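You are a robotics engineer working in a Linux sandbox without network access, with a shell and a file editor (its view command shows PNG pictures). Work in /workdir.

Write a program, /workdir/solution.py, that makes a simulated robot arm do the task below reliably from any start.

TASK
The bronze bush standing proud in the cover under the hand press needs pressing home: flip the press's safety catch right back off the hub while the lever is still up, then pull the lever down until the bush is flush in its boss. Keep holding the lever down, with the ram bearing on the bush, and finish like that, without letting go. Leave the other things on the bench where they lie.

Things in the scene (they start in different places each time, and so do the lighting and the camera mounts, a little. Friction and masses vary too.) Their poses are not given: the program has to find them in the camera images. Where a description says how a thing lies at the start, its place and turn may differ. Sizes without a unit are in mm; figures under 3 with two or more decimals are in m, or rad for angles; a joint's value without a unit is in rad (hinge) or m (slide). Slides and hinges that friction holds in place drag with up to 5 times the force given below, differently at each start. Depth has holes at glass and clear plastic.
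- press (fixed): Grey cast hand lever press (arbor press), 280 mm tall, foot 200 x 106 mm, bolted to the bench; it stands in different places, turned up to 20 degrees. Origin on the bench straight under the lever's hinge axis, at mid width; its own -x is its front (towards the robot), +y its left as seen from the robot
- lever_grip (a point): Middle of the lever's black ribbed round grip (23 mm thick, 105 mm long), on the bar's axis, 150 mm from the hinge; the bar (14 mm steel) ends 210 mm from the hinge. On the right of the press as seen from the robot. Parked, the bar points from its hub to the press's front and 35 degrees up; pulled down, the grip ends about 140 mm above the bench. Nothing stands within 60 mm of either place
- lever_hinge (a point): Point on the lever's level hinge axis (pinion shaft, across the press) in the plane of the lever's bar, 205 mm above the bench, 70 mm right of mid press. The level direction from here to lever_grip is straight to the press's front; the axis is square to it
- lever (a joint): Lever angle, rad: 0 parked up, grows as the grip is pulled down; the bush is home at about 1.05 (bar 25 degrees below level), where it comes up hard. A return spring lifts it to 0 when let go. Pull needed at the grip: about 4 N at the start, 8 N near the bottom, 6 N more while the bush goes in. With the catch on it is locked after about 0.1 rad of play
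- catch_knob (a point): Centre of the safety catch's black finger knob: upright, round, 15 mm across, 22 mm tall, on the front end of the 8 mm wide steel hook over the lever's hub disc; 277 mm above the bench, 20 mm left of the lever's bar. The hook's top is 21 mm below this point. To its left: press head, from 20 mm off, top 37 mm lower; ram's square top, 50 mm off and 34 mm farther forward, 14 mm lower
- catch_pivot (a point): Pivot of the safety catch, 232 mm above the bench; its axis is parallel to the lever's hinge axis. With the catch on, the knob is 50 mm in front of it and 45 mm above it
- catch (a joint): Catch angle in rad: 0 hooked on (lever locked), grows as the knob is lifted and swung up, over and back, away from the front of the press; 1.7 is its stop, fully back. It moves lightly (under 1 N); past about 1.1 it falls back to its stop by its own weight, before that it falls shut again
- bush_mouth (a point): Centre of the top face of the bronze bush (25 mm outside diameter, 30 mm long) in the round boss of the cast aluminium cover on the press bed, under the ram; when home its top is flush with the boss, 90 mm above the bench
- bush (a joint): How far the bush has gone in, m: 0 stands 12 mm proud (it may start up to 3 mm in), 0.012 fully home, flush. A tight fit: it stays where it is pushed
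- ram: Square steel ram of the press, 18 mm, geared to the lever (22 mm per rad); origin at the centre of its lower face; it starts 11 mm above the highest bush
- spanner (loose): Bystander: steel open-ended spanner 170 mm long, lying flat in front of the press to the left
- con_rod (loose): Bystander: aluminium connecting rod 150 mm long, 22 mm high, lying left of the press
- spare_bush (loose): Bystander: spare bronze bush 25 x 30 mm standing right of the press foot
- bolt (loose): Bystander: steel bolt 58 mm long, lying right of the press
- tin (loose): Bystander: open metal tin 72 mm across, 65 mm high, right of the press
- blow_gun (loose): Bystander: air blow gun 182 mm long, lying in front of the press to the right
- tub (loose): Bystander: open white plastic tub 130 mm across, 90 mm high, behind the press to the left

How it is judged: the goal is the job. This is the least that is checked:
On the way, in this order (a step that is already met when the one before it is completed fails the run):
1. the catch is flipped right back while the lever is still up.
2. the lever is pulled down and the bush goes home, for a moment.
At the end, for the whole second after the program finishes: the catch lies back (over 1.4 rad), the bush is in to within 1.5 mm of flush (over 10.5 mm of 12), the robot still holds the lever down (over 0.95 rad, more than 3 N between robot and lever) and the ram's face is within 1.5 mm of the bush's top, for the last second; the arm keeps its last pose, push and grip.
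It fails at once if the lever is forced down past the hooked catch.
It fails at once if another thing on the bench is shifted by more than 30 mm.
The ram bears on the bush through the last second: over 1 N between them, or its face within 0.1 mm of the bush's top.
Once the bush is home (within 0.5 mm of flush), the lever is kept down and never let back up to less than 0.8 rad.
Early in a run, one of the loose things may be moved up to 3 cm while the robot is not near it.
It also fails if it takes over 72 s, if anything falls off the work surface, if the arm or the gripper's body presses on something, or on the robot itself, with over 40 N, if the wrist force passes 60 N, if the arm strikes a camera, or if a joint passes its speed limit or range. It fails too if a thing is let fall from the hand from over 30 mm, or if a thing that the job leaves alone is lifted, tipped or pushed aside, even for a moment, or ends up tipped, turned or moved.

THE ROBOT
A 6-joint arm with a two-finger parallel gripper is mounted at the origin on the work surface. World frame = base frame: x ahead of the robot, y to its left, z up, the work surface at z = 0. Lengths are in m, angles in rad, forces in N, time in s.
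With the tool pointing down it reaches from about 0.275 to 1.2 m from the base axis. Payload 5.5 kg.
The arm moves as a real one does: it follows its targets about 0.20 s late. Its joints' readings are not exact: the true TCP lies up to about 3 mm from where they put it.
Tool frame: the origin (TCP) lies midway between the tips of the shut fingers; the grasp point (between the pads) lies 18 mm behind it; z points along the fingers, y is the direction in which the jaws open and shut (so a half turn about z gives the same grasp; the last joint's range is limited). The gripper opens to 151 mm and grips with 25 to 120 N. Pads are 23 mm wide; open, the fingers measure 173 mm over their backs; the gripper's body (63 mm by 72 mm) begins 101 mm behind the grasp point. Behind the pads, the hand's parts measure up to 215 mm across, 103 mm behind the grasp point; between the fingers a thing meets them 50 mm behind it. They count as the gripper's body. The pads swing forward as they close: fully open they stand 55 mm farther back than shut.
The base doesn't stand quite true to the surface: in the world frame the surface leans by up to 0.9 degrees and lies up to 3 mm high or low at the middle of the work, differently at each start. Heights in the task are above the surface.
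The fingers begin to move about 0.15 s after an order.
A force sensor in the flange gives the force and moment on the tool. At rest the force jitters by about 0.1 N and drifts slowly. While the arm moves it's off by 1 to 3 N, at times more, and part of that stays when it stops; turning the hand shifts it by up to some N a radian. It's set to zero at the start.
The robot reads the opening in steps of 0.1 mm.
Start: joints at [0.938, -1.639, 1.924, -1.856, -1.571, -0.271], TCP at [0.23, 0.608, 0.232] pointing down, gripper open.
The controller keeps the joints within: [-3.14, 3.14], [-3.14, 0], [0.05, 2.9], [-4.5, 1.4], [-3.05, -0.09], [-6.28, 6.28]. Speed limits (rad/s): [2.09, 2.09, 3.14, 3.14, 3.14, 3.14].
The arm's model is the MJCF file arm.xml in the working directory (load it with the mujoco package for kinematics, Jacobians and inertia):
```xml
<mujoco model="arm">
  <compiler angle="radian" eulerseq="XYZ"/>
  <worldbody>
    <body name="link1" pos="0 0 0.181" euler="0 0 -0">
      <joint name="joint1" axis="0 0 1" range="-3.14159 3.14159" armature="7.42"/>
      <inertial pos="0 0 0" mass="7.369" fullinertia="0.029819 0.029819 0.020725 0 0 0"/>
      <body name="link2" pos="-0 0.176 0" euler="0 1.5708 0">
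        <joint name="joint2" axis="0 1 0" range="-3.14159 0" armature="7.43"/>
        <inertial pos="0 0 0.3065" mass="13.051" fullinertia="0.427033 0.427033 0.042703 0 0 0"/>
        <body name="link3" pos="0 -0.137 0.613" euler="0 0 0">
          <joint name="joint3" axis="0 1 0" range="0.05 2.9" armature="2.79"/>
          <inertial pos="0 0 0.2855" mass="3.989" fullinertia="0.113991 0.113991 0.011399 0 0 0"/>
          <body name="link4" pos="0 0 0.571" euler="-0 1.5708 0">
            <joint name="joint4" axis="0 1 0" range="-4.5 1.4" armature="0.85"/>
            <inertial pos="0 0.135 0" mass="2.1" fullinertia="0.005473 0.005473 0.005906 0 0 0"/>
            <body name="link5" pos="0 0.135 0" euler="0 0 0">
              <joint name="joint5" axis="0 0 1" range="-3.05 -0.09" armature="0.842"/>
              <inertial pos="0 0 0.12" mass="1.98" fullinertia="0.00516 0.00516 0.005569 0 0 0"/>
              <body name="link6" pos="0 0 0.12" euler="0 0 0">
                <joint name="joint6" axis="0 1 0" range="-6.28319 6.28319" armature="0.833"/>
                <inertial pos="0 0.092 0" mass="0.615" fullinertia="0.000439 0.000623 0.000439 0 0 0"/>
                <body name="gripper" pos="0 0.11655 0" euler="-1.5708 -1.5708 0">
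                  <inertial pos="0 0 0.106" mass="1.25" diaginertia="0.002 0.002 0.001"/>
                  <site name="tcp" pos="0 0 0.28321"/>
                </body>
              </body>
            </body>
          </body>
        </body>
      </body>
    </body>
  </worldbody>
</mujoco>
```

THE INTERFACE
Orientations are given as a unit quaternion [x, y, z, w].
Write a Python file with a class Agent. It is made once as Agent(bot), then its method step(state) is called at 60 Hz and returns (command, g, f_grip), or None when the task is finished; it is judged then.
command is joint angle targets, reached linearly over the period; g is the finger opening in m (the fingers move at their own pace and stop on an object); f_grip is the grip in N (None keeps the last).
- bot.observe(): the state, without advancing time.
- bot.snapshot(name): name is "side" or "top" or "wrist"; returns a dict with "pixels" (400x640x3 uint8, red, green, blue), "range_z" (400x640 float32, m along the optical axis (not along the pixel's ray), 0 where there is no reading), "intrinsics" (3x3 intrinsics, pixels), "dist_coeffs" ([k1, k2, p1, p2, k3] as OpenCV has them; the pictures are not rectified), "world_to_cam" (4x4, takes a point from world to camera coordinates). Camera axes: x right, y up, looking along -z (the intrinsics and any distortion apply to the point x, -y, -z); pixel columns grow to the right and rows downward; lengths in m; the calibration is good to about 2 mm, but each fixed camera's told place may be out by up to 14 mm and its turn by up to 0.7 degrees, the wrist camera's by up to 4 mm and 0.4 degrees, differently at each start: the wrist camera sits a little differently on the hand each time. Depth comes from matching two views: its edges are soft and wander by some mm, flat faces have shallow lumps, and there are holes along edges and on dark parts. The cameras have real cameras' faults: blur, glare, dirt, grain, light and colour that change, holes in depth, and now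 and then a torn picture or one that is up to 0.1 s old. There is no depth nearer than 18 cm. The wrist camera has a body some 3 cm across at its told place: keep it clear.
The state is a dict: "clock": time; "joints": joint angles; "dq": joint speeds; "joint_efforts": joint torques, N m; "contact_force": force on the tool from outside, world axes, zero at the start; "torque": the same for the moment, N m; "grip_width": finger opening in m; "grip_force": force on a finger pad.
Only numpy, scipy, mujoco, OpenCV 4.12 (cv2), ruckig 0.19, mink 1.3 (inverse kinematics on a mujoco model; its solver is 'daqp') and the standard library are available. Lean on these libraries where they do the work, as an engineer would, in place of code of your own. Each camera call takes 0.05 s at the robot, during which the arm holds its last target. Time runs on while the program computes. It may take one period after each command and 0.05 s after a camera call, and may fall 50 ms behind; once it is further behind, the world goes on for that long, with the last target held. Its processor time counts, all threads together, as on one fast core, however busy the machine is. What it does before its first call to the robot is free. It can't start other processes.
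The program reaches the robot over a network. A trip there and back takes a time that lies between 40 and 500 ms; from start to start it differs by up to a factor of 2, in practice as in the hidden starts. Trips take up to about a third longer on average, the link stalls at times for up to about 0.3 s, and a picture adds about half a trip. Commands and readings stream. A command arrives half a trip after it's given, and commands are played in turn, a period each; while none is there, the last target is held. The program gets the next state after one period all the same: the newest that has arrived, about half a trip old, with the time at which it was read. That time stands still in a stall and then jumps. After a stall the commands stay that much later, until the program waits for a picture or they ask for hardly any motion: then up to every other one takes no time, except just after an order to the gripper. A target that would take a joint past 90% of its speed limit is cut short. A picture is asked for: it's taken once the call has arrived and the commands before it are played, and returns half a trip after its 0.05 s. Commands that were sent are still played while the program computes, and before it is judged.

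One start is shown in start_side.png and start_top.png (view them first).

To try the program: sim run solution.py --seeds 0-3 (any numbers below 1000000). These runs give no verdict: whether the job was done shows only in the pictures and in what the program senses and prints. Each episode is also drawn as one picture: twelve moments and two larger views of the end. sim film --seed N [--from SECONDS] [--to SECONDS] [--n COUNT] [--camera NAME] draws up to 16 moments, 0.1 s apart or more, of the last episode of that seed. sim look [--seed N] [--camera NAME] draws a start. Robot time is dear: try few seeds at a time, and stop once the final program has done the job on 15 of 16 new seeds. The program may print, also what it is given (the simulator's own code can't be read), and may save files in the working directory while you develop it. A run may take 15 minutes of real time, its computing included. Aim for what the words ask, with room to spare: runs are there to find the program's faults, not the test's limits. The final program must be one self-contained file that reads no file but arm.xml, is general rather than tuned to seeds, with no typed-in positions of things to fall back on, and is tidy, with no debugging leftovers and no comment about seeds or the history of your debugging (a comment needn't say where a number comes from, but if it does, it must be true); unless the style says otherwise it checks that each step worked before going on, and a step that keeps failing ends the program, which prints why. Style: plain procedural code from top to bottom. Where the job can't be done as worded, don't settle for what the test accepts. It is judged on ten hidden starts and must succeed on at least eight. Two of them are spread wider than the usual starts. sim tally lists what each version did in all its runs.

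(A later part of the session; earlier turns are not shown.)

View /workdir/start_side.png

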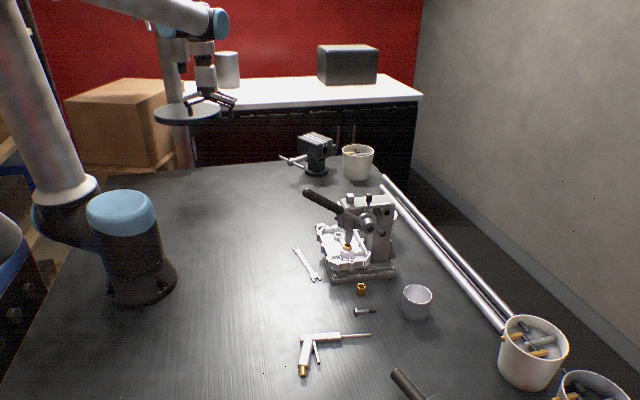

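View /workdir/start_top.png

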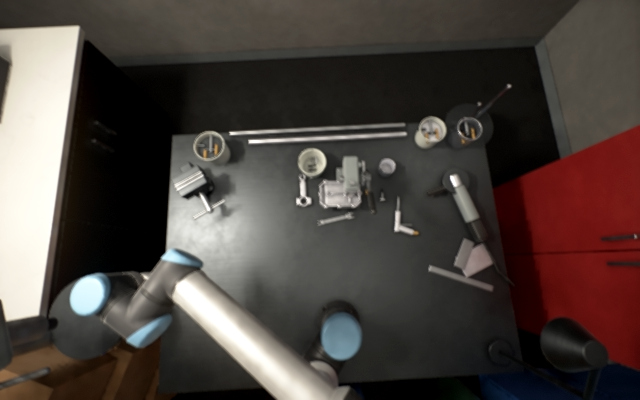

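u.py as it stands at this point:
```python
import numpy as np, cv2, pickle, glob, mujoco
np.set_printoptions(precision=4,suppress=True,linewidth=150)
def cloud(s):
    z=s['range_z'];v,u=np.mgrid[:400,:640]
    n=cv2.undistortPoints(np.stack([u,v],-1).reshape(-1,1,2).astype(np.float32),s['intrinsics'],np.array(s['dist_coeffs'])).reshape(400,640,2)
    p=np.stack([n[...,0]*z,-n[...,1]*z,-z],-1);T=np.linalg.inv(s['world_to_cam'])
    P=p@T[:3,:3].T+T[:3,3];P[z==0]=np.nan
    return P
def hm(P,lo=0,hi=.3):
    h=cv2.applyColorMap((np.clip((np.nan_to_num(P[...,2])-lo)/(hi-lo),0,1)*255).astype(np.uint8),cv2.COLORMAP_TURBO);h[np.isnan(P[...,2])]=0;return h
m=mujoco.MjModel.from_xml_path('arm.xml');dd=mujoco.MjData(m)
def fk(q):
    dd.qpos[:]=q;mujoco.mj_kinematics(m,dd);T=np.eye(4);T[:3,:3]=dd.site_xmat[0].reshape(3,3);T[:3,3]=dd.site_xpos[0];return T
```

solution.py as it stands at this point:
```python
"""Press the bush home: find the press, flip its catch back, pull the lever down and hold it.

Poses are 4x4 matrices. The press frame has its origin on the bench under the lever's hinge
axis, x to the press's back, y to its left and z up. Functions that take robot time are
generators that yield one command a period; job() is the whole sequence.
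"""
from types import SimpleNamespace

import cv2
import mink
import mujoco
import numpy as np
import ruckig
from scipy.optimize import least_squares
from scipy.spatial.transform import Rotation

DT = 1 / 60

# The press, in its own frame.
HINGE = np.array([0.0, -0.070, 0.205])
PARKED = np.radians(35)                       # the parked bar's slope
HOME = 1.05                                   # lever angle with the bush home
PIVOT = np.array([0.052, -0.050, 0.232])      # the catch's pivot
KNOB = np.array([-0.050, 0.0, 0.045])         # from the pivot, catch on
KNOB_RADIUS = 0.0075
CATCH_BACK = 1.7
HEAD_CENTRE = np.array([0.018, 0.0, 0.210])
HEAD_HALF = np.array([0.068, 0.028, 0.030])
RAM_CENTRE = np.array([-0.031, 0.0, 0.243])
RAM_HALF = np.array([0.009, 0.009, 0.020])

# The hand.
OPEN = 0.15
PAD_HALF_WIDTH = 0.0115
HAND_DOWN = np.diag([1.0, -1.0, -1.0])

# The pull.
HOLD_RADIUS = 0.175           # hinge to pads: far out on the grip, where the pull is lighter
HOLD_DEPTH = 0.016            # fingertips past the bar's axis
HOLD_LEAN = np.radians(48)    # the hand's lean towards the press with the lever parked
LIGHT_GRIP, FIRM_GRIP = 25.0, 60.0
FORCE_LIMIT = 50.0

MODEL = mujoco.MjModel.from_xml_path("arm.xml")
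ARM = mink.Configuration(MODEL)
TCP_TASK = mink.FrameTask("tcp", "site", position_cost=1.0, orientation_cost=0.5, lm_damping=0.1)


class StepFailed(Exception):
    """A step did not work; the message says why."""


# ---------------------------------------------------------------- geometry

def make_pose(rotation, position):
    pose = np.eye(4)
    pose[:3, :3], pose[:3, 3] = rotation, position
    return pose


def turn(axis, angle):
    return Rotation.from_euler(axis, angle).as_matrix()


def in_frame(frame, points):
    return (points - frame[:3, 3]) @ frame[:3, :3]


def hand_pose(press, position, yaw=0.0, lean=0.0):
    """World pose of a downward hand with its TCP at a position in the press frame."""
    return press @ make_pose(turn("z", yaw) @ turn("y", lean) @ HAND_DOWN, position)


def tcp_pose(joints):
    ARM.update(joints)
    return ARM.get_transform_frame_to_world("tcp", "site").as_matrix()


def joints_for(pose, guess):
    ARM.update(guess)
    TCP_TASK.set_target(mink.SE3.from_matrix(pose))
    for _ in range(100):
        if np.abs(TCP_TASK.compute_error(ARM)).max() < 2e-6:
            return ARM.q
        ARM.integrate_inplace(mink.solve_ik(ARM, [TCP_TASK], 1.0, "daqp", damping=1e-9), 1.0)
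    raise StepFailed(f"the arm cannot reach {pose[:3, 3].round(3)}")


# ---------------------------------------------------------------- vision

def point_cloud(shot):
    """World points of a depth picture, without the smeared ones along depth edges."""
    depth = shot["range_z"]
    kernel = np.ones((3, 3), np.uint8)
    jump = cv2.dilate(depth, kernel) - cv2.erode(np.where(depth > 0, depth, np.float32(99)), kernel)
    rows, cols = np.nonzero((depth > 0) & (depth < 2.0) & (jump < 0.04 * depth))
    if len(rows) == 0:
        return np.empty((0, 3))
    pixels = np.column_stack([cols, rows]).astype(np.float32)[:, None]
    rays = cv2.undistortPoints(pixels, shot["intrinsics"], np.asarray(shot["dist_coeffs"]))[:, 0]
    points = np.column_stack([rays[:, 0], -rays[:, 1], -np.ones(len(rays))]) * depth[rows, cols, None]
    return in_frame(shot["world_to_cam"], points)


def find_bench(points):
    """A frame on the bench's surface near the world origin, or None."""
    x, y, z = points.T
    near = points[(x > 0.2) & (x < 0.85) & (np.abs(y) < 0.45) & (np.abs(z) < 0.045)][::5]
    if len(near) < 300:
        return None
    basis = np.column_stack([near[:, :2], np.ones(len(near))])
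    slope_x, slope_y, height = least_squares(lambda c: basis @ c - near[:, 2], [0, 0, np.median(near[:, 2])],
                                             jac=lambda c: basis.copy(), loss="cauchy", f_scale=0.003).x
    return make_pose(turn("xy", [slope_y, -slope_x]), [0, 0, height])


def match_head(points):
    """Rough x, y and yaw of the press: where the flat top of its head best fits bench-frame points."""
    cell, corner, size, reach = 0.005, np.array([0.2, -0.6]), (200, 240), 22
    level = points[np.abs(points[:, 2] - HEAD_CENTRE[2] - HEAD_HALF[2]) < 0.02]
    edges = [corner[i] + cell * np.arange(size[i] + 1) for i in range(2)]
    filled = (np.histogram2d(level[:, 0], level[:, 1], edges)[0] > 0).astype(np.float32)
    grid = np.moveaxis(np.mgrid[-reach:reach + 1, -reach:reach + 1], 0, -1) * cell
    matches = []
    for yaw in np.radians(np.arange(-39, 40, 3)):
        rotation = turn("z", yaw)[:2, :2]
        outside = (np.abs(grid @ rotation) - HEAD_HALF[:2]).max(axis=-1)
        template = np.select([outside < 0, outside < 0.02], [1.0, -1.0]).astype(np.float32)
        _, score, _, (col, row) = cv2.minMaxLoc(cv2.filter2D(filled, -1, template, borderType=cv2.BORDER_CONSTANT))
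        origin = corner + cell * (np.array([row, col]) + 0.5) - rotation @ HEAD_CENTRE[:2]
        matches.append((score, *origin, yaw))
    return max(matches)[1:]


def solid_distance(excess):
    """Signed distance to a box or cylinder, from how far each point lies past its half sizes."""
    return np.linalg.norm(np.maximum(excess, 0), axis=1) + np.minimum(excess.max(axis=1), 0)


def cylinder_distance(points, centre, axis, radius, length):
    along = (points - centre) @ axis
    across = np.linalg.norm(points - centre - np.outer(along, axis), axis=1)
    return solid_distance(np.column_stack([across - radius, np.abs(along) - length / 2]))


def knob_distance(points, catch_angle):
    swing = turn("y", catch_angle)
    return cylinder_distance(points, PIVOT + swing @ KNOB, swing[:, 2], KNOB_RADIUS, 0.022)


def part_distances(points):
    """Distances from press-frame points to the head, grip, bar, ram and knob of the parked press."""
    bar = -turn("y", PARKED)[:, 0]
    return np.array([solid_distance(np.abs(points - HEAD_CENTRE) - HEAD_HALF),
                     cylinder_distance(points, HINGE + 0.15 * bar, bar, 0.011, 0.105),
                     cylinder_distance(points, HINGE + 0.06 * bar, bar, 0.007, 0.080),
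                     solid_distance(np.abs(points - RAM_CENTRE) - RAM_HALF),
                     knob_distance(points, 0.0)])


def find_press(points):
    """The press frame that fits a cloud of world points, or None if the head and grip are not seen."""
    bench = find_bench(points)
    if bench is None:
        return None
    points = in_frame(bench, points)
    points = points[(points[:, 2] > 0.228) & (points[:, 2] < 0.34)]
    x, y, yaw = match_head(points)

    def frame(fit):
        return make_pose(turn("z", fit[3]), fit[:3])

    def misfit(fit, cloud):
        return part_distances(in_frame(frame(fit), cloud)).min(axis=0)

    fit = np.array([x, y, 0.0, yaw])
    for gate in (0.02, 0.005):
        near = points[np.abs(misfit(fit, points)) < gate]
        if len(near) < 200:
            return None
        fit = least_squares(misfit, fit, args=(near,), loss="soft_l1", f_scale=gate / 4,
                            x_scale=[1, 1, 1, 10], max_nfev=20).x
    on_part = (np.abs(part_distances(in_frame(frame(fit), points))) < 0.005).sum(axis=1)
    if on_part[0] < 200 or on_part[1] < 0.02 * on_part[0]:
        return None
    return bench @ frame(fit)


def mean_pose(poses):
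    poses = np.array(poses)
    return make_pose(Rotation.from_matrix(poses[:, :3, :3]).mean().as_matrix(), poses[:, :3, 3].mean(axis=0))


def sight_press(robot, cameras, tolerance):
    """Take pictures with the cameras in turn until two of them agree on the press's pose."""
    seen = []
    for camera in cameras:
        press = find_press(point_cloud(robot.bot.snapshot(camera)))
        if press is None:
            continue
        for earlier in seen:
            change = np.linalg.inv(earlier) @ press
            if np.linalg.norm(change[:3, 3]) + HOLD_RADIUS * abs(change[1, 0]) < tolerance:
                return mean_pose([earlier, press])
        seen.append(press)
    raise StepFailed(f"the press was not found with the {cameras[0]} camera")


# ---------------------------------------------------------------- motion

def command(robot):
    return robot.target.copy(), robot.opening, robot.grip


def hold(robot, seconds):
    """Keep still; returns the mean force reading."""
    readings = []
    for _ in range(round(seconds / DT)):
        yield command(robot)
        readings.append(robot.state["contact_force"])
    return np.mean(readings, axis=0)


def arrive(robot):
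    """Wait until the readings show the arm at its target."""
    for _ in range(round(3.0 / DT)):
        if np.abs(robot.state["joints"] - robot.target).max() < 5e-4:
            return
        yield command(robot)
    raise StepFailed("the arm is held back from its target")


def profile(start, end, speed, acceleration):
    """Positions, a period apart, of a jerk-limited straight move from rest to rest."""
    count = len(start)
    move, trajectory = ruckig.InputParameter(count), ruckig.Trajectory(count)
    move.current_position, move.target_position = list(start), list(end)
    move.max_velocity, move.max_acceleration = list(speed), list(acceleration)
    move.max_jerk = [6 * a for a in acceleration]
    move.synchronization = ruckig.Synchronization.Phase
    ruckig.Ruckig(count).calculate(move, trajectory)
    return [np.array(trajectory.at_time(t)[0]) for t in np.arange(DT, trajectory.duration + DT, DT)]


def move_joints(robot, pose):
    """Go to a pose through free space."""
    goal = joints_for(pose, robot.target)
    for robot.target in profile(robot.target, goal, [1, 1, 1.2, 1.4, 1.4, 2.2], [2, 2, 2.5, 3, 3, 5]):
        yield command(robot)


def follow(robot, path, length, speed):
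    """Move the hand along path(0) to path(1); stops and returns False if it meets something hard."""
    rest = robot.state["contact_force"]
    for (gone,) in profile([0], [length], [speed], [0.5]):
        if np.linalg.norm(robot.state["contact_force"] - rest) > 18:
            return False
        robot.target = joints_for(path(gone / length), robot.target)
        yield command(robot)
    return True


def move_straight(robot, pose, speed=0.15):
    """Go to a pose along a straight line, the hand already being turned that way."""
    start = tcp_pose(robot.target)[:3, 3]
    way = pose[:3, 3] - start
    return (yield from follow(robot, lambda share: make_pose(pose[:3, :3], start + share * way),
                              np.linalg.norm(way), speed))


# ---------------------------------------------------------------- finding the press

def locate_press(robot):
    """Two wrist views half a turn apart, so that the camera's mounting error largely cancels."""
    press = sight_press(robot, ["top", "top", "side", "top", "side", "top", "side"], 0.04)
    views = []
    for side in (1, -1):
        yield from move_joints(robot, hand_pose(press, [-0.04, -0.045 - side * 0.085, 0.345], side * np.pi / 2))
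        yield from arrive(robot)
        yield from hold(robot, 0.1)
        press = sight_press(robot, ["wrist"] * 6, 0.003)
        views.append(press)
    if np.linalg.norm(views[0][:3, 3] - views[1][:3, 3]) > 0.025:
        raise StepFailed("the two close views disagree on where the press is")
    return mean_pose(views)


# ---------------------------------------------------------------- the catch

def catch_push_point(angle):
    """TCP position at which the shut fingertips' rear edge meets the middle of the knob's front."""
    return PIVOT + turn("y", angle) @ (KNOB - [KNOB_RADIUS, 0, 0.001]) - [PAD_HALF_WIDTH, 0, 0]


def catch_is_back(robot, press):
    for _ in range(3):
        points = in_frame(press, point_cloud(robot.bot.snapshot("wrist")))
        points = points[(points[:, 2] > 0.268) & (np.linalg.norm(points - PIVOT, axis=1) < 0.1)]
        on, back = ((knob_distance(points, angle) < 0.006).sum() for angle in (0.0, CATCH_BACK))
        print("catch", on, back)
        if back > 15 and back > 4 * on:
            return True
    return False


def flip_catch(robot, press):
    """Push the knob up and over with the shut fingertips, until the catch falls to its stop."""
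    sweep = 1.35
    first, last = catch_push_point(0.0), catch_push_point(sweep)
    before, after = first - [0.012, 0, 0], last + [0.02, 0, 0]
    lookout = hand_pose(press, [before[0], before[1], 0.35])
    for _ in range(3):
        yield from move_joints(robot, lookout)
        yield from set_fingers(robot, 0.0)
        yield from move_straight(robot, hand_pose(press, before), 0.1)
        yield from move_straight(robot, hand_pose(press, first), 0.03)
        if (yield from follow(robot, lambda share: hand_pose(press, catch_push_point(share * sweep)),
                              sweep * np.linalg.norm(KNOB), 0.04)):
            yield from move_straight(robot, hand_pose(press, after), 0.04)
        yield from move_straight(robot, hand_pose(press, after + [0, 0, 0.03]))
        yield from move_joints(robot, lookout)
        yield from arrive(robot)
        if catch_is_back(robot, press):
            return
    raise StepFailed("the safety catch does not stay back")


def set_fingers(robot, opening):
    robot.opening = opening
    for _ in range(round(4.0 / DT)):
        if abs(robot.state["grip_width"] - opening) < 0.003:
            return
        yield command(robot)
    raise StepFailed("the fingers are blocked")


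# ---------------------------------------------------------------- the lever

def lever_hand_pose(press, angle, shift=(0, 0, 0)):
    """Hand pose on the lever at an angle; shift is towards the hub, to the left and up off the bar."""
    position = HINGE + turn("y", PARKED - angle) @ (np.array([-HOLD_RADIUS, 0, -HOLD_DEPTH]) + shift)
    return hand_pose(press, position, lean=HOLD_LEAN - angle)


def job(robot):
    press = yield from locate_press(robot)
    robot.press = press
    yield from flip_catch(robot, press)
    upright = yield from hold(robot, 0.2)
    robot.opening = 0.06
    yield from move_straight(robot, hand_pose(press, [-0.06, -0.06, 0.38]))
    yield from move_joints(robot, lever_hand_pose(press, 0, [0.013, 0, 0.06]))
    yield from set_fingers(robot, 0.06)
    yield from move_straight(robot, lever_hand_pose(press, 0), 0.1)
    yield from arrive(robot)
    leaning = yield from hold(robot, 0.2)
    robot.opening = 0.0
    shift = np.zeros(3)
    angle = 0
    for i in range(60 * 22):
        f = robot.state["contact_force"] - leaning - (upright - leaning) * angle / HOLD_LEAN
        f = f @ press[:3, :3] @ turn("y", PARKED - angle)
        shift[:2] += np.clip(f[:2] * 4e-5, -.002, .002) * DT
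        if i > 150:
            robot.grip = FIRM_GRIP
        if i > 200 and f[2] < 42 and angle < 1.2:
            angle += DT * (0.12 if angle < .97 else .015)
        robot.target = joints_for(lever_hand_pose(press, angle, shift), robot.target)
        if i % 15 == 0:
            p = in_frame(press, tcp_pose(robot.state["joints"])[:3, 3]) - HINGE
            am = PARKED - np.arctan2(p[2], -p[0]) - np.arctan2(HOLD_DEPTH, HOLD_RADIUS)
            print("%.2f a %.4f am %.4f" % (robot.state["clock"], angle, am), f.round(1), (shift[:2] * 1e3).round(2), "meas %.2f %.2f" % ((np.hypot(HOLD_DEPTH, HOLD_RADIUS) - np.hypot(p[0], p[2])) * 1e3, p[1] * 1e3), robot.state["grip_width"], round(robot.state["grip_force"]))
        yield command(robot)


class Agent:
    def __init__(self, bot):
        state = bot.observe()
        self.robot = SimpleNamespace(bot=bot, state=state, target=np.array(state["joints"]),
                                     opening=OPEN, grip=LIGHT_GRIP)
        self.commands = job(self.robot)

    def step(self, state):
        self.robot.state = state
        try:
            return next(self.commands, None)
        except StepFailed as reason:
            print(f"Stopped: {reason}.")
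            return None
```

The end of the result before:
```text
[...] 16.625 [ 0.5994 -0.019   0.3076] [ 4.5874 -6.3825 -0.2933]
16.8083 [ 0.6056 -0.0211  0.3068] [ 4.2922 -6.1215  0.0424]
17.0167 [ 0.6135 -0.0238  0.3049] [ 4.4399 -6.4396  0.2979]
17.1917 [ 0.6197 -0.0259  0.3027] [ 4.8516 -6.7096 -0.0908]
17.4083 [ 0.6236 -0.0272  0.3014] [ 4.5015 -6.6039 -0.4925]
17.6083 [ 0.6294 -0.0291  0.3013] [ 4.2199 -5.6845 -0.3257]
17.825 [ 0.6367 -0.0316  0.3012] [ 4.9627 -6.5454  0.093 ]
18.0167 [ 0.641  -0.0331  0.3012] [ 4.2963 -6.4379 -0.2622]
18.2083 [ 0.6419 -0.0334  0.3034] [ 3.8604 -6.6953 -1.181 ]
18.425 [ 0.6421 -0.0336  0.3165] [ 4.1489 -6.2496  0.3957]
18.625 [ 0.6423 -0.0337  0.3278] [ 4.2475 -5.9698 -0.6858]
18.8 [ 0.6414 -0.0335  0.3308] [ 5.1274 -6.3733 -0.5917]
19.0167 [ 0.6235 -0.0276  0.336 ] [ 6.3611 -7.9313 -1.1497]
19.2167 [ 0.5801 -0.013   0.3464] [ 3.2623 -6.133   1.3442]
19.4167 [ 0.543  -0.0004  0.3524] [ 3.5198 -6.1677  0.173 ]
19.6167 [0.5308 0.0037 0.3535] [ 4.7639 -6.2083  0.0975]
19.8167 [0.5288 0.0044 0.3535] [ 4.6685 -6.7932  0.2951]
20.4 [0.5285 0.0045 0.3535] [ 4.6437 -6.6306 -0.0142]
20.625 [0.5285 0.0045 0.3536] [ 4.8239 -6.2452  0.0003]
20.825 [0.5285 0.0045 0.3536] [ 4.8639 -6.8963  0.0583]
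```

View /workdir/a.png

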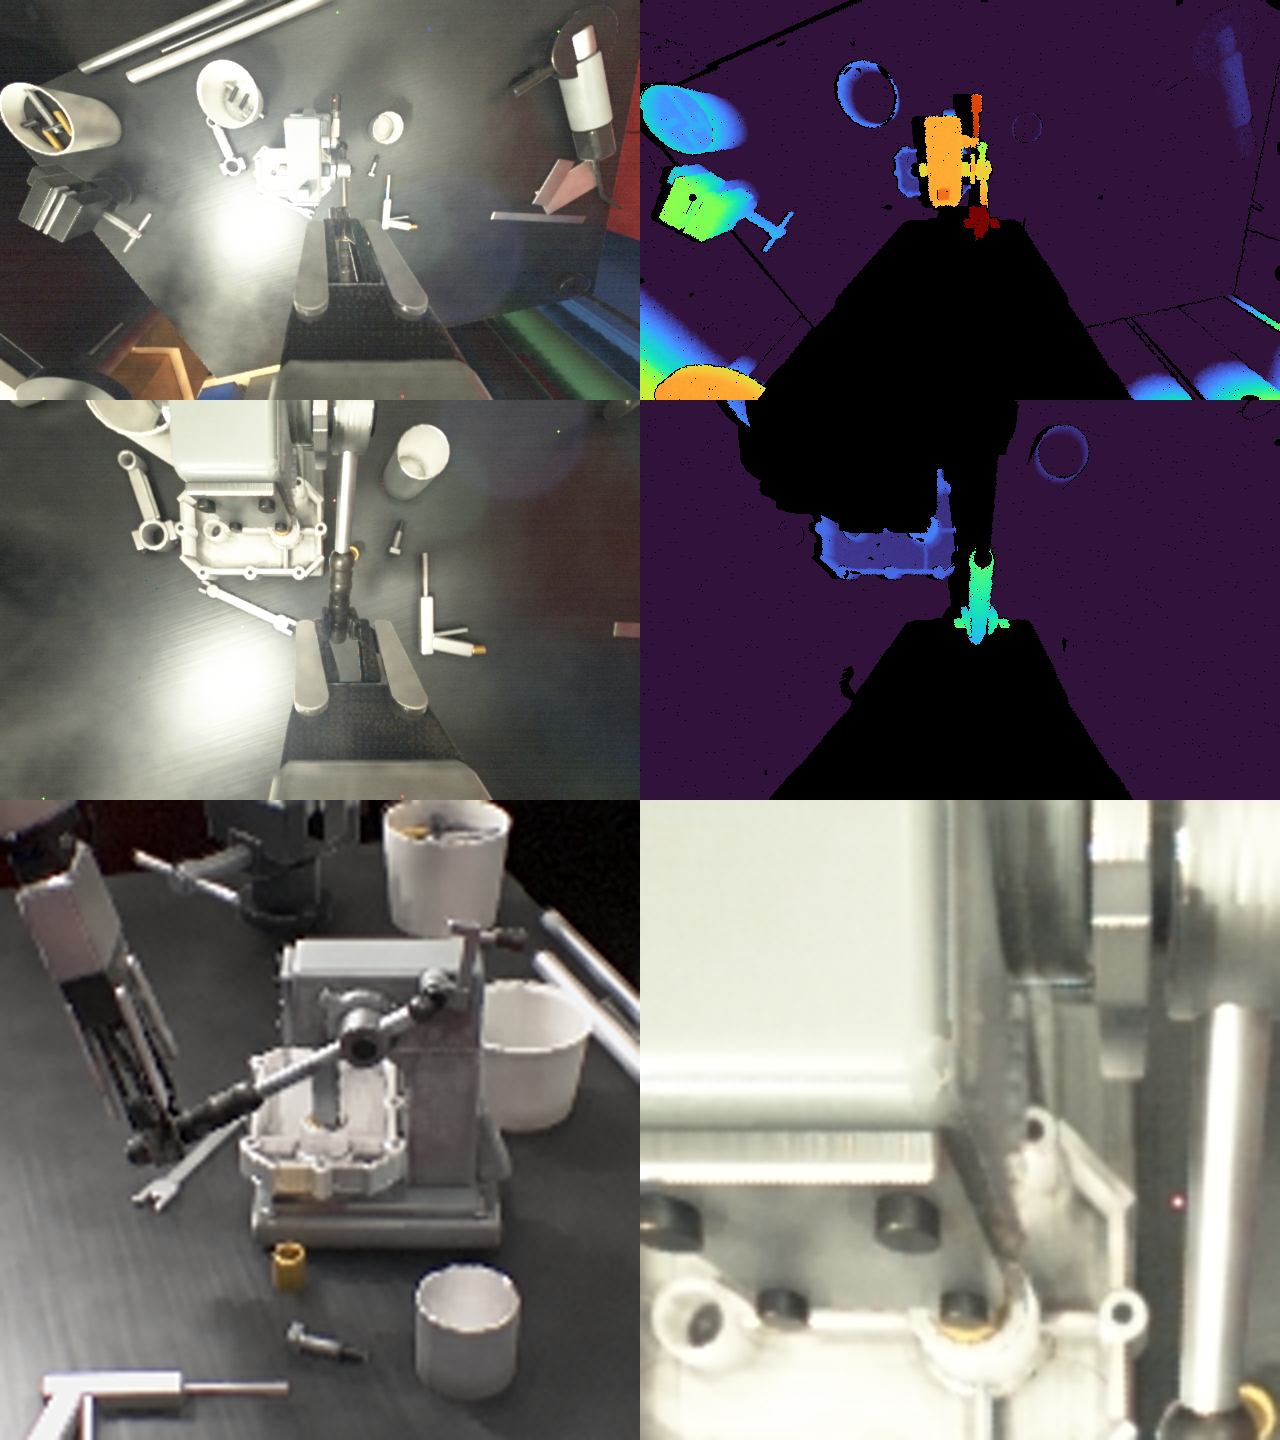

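```bash
cd /workdir; python - <<'E'
s=open('solution.py').read()
a=s.index('def catch_is_back'); b=s.index('class Agent')
s=s[:a]+'''def catch_is_back(robot, press):
    """Whether the wrist camera sees the knob at the catch's stop rather than over the hub."""
    for _ in range(3):
        points = in_frame(press, point_cloud(robot.bot.snapshot("wrist")))
        points = points[(points[:, 2] > 0.268) & (np.linalg.norm(points - PIVOT, axis=1) < 0.1)]
        on, back = ((knob_distance(points, angle) < 0.02).sum() for angle in (0.0, CATCH_BACK))
        if back > 15 and back > 4 * on:
            return True
    return False


def push_catch(robot, press):
    """Push the knob up and over with the shut fingertips, then lift them clear."""
    first, last = catch_push_point(0.0), catch_push_point(CATCH_SWEEP)
    # The run-up rises, because a level push on the knob binds by friction.
    free = yield from move_straight(robot, hand_pose(press, first - [0.011, 0, 0.010]), 0.1)
    if free:
        free = yield from move_straight(robot, hand_pose(press, first), 0.03)
    if free:
        free = yield from follow(robot, lambda share: hand_pose(press, catch_push_point(share * CATCH_SWEEP)),
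                                 CATCH_SWEEP * np.linalg.norm(KNOB), 0.04)
    if free:
        yield from move_straight(robot, hand_pose(press, last + [0.02, 0, 0]), 0.04)
    yield from back_off(robot, 0.045)


def flip_catch(robot, press):
    lookout = hand_pose(press, [-0.028, PIVOT[1], 0.35])
    robot.opening = 0.0
    yield from move_joints(robot, lookout)
    yield from await_fingers(robot)
    for _ in range(3):
        yield from push_catch(robot, press)
        yield from move_joints(robot, lookout)
        yield from arrive(robot)
        if catch_is_back(robot, press):
            return
    raise StepFailed("the safety catch does not stay back")


# ---------------------------------------------------------------- the lever

def lever_hand_pose(press, angle, shift=(0, 0, 0)):
    """Hand pose on the lever at an angle; shift is towards the hub, to the left and up off the bar."""
    position = HINGE + turn("y", PARKED - angle) @ (np.array([-HOLD_RADIUS, 0, -HOLD_DEPTH]) + shift)
    return hand_pose(press, position, lean=HOLD_LEAN - angle)


def lever_angle(robot, press):
    """The lever's angle, from where the hand that holds it is."""
    x, _, z = in_frame(press, tcp_pose(robot.state["joints"])[:3, 3]) - HINGE
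    return PARKED - np.arctan2(z, -x) - np.arctan2(HOLD_DEPTH, HOLD_RADIUS)


def grasp_lever(robot, press):
    """Shut the fingers on the parked lever's grip; returns the force reading of the free, leaning hand."""
    robot.opening = APPROACH_OPENING
    yield from back_off(robot, 0.04)
    yield from move_joints(robot, lever_hand_pose(press, 0.0) @ make_pose(np.eye(3), [0, 0, -0.06]))
    for _ in range(2):
        yield from await_fingers(robot)
        if (yield from move_straight(robot, lever_hand_pose(press, 0.0), 0.08)):
            yield from arrive(robot)
            unloaded = yield from hold(robot, 0.25)
            robot.opening = 0.0
            yield from hold(robot, 0.5)
            yield from wait_for(robot, lambda state: state["grip_force"] > LIGHT_GRIP / 2, 2.5)
            yield from hold(robot, 0.4)
            if holds_grip(robot.state):
                return unloaded
            robot.opening = APPROACH_OPENING
            yield from await_fingers(robot)
        yield from back_off(robot, 0.06)
    raise StepFailed("the fingers do not close on the lever's grip")


def holds_grip(state):
    return 0.012 < state["grip_width"] < 0.032 and state["grip_force"] > 5


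def pull_lever(robot, press, unloaded_leaning, unloaded_upright):
    """Turn the lever until the pull has risen clearly above what the sliding bush takes, and stay there.

    The hand gives way slowly along the bar and along the hinge, which takes up errors in the press's
    pose. The sensor's offset changes as the hand turns: it is interpolated between two unloaded readings.
    """
    angle, speed, shift = 0.0, 0.0, np.zeros(3)
    pulls, sliding, time_home = [], [], 0.0
    while time_home < 1.5:
        reached = lever_angle(robot, press)
        unloaded = unloaded_leaning + (unloaded_upright - unloaded_leaning) * reached / HOLD_LEAN
        force = (robot.state["contact_force"] - unloaded) @ press[:3, :3] @ turn("y", PARKED - reached)
        pulls.append(force[2])
        pull = np.mean(pulls[-10:])
        if HOME - 0.18 < reached < HOME - 0.06:
            sliding.append(force[2])
        rise = pull - np.median(sliding) if reached > HOME - 0.03 else 0.0

        if not holds_grip(robot.state):
            raise StepFailed("the lever slipped out of the fingers")
        if reached < 0.35 and pull > LOCKED_FORCE:
            raise StepFailed("the lever is still locked")
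        if time_home > 0 or rise > SEATING_FORCE:
            time_home += DT
            wanted = 0.0
        elif np.linalg.norm(force) > FORCE_LIMIT:
            raise StepFailed(f"the lever takes too much force at {reached:.2f} rad")
        elif angle > HOME + 0.2:
            raise StepFailed("the lever does not come up hard where the bush should be home")
        else:
            wanted = PULL_SPEED if angle < HOME - 0.05 else SEATING_SPEED

        if angle > 0.15:
            robot.grip = FIRM_GRIP
        speed += np.clip(wanted - speed, -0.4 * DT, 0.2 * DT)
        angle += speed * DT
        shift[:2] += GIVE * force[:2] * DT
        robot.target = joints_for(lever_hand_pose(press, angle, shift), robot.target)
        yield command(robot)
    if rise < SEATING_FORCE / 2:
        raise StepFailed("the pull on the lever does not last")
    print(f"Bush home: holding the lever at {reached:.2f} rad with {pull:.0f} N, "
          f"{rise:.0f} N more than while the bush slid.")


# ---------------------------------------------------------------- the job

def job(robot):
    press = yield from locate_press(robot)
    yield from flip_catch(robot, press)
    unloaded_upright = yield from hold(robot, 0.25)
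    unloaded_leaning = yield from grasp_lever(robot, press)
    yield from pull_lever(robot, press, unloaded_leaning, unloaded_upright)


'''+s[b:]
a=s.index('def arrive'); b=s.index('def profile')
s=s[:a]+'''def wait_for(robot, condition, timeout):
    """Keep still until the state meets a condition; returns whether it did in time."""
    for _ in range(round(timeout / DT)):
        if condition(robot.state):
            return True
        yield command(robot)
    return False


def arrive(robot):
    if not (yield from wait_for(robot, lambda state: np.abs(state["joints"] - robot.target).max() < 1e-3, 3.0)):
        raise StepFailed("the arm is held back from its target")


def await_fingers(robot):
    if not (yield from wait_for(robot, lambda state: abs(state["grip_width"] - robot.opening) < 0.003, 4.0)):
        raise StepFailed("the fingers are blocked")


'''+s[b:]
s=s.replace('''np.linalg.norm(way), speed))
''','''np.linalg.norm(way), speed))


def back_off(robot, distance):
    """Draw the hand back along its fingers."""
    yield from move_joints(robot, tcp_pose(robot.target) @ make_pose(np.eye(3), [0, 0, -distance]))
''')
s=s.replace('''LIGHT_GRIP, FIRM_GRIP = 25.0, 60.0
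FORCE_LIMIT = 50.0
''','''LIGHT_GRIP, FIRM_GRIP = 25.0, 70.0
PULL_SPEED, SEATING_SPEED = 0.12, 0.02        # rad/s
GIVE = 4e-5                   # m/s for each N across the pull
SEATING_FORCE = 6.0           # rise in the pull that shows the bush is home
LOCKED_FORCE = 18.0           # a pull this hard before the ram meets the bush means the catch is on
FORCE_LIMIT = 48.0
''')
s=s.replace("OPEN = 0.15\n","OPEN, APPROACH_OPENING = 0.15, 0.06\n")
s=s.replace("# The pull.\n","# The flip and the pull.\nCATCH_SWEEP = 1.35            # how far the catch is pushed; it falls the rest of the way\n")
s=s.replace('''    on_part = (np.abs(part_distances(in_frame(frame(fit), points))) < 0.005).sum(axis=1)
    if on_part[0] < 200 or on_part[1] < 0.02 * on_part[0]:''','''    on_head, on_grip, on_bar, _, _ = (np.abs(part_distances(in_frame(frame(fit), points))) < 0.005).sum(axis=1)
    if on_head < 150 or on_grip + on_bar < 0.02 * on_head:''').replace("head and grip are","head and lever are")
s=s.replace('''    for robot.target in profile(robot.target, goal, [1, 1, 1.2, 1.4, 1.4, 2.2], [2, 2, 2.5, 3, 3, 5]):
''','''    for joints in profile(robot.target, goal, JOINT_SPEED, JOINT_ACCELERATION):
        robot.target = joints
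''').replace("# The hand.\n","# The arm and hand.\nJOINT_SPEED = [1.0, 1.0, 1.2, 1.4, 1.4, 2.0]\nJOINT_ACCELERATION = [2.0, 2.0, 2.5, 3.0, 3.0, 5.0]\n")
open('solution.py','w').write(s)
E
cat >> tail.py <<'E'
_fp=find_press
def find_press(P):
    p=_fp(P); print('  fit',None if p is None else (p[:3,3].round(4),float(np.arctan2(p[1,0],p[0,0]).round(3)))); return p
E
cat solution.py tail.py > dev.py; sim run dev.py --seeds 1-4
```

```text
seed 1: ran (38.64 s, 1.77 s of it while the program computed)
  peaks (forces smoothed over 0.04 s; joint_speed as a share of its limit): {'wrist_N': 22.77, 'joint_speed': 0.63}
  printed:
      fit (array([ 0.5657,  0.0474, -0.0096]), 0.279)
      fit (array([ 0.5666,  0.0469, -0.0093]), 0.28)
      fit (array([ 0.5774,  0.0266, -0.0015]), 0.288)
      fit (array([ 0.5776,  0.0264, -0.0015]), 0.285)
      fit (array([ 0.583 ,  0.036 , -0.0011]), 0.29)
      fit (array([ 0.5831,  0.0361, -0.0011]), 0.291)
    Bush home: holding the lever at 1.07 rad with 22 N, 9 N more than while the bush slid.
    d/r_188364449.pkl [('top', 0.2), ('top', 0.8), ('wrist', 4.1), ('wrist', 4.9), ('wrist', 8.7), ('wrist', 9.2), ('wrist', 18.4), ('wrist', 36.8), ('side', 37.2)]
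seed 2: ran (38.53 s, 1.62 s of it while the program computed)
  peaks (forces smoothed over 0.04 s; joint_speed as a share of its limit): {'wrist_N': 23.01, 'joint_speed': 0.63}
  printed:
      fit (array([0.6026, 0.0427, 0.0096]), -0.293)
      fit (array([0.6036, 0.0421, 0.009 ]), -0.276)
      fit (array([ 6.006e-01,  3.410e-02, -1.000e-04]), -0.279)
      fit (array([ 6.008e-01,  3.400e-02, -2.000e-04]), -0.279)
      fit (array([ 0.5994,  0.0435, -0.0006]), -0.28)
      fit (array([ 0.5995,  0.0435, -0.0006]), -0.281)
    Bush home: holding the lever at 1.07 rad with 22 N, 9 N more than while the bush slid.
    d/r_188362240.pkl [('top', 0.2), ('top', 0.8), ('wrist', 4.0), ('wrist', 4.8), ('wrist', 8.5), ('wrist', 9.1), ('wrist', 18.4), ('wrist', 36.8), ('side', 37.1)]
seed 3: ran (37.58 s, 1.58 s of it while the program computed)
  peaks (forces smoothed over 0.04 s; joint_speed as a share of its limit): {'wrist_N': 22.26, 'joint_speed': 0.63}
  printed:
      fit (array([ 0.5867, -0.1167,  0.0029]), 0.045)
      fit (array([ 0.5858, -0.1154,  0.0026]), 0.038)
      fit (array([ 0.59  , -0.1077, -0.0007]), 0.047)
      fit (array([ 0.5899, -0.1074, -0.0008]), 0.05)
      fit (array([ 0.5933, -0.1038, -0.    ]), 0.046)
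      fit (array([ 0.5932, -0.1037,  0.    ]), 0.045)
    Bush home: holding the lever at 1.06 rad with 21 N, 8 N more than while the bush slid.
    d/r_188363008.pkl [('top', 0.2), ('top', 0.7), ('wrist', 4.1), ('wrist', 4.8), ('wrist', 8.4), ('wrist', 8.9), ('wrist', 18.0), ('wrist', 35.9), ('side', 36.2)]
seed 4: ran (38.59 s, 1.74 s of it while the program computed)
  peaks (forces smoothed over 0.04 s; joint_speed as a share of its limit): {'wrist_N': 23.18, 'joint_speed': 0.63}
  printed:
      fit (array([ 0.6008, -0.0486, -0.0133]), -0.309)
      fit (array([ 0.6032, -0.0501, -0.0139]), -0.311)
      fit (array([ 0.6125, -0.0521, -0.0016]), -0.28)
      fit (array([ 0.6124, -0.0521, -0.0016]), -0.279)
      fit (array([ 0.6161, -0.0496, -0.0014]), -0.281)
      fit (array([ 0.6161, -0.0493, -0.0014]), -0.28)
    Bush home: holding the lever at 1.07 rad with 23 N, 10 N more than while the bush slid.
    d/r_188369001.pkl [('top', 0.2), ('top', 0.7), ('wrist', 4.3), ('wrist', 5.0), ('wrist', 8.8), ('wrist', 9.4), ('wrist', 18.5), ('wrist', 36.9), ('side', 37.2)]
seed 1 drawn, picture: /workdir/pics/film_8_1.png
seed 2 drawn, picture: /workdir/pics/film_8_2.png
seed 3 drawn, picture: /workdir/pics/film_8_3.png
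seed 4 drawn, picture: /workdir/pics/film_8_4.png
4 run
```

```bash
cd /workdir; cat > v.py <<'E'
from u import *
import solution as S,sys
tiles=[];plots=[]
for f in sys.argv[1:]:
    sh,log=pickle.load(open(f,'rb'))
    w=[S.find_press(S.point_cloud(s)) for n,st,s in sh if n=='wrist' and st['grip_width']>.14];w=[x for x in w if x is not None]
    p=S.mean_pose([w[0],w[-1]])
    def crop(s,pt,r):
        c=s['world_to_cam']@p@np.r_[pt,1];u=s['intrinsics']@(c[:3]*[1,-1,-1]);u=u[:2]/u[2]
        return cv2.resize(cv2.getRectSubPix(s['pixels'][...,::-1].copy(),(2*r,2*r),tuple(map(float,u))),(300,300),interpolation=2)
    pl=np.full((300,400,3),255,np.uint8)
    t=np.array([a['clock'] for a,c in log]);F=np.array([a['contact_force'] for a,c in log]);W=np.array([a['grip_width'] for a,c in log]);G=np.array([a['grip_force'] for a,c in log])
    k=np.nonzero(W<.003)[0];F0=F[k[-10:]].mean(0);D=(F-F0)@p[:3,:3]
    for v in range(-20,40,10):cv2.line(pl,(0,200-v*5),(400,200-v*5),(200,200,200))
    for j,c in enumerate([(0,0,255),(0,160,0),(255,0,0)]):cv2.polylines(pl,[np.c_[(t-t[k[0]])*13,200-D[:,j]*5].astype(np.int32)],False,c)
    s=[s for n,st,s in sh if n=='wrist' and st['grip_width']<.003]
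    P=S.in_frame(p,S.point_cloud(s[-1]));P=P[(P[:,2]>.268)&(S.knob_distance(P,1.7)<.004)]
    print(f,'catch peak %.1f'%np.linalg.norm(D[k],axis=1).max(),'checks',len(s),'knob pts',len(P),'lat %.1f'%abs(D[G>5,1]).max(),'w',W[-1],'endF',np.linalg.norm(D[-45:-30].mean(0)).round(1),np.linalg.norm(sh[-1][1]['contact_force']-F0).round(1))
    tiles.append(np.hstack([crop(sh[-1][2],[-.03,-.03,.18],55),crop(sh[-1][2],[-.031,0,.095],16),pl]))
if len(tiles)%2:tiles.append(tiles[0]*0)
cv2.imwrite('a.png',np.vstack([np.hstack(tiles[i:i+2]) for i in range(0,len(tiles),2)]))
E
python v.py d/r_188364449.pkl d/r_188362240.pkl d/r_188363008.pkl d/r_188369001.pkl
```

View /workdir/a.png

```text
d/r_188364449.pkl catch peak 3.4 checks 1 knob pts 156 lat 4.5 w 0.018315 endF 23.1 22.6
d/r_188362240.pkl catch peak 2.5 checks 1 knob pts 134 lat 27.8 w 0.018315 endF 23.3 22.7
d/r_188363008.pkl catch peak 2.3 checks 1 knob pts 166 lat 11.8 w 0.017982 endF 22.3 21.6
d/r_188369001.pkl catch peak 7.9 checks 1 knob pts 147 lat 8.8 w 0.018759 endF 23.2 23.0
```

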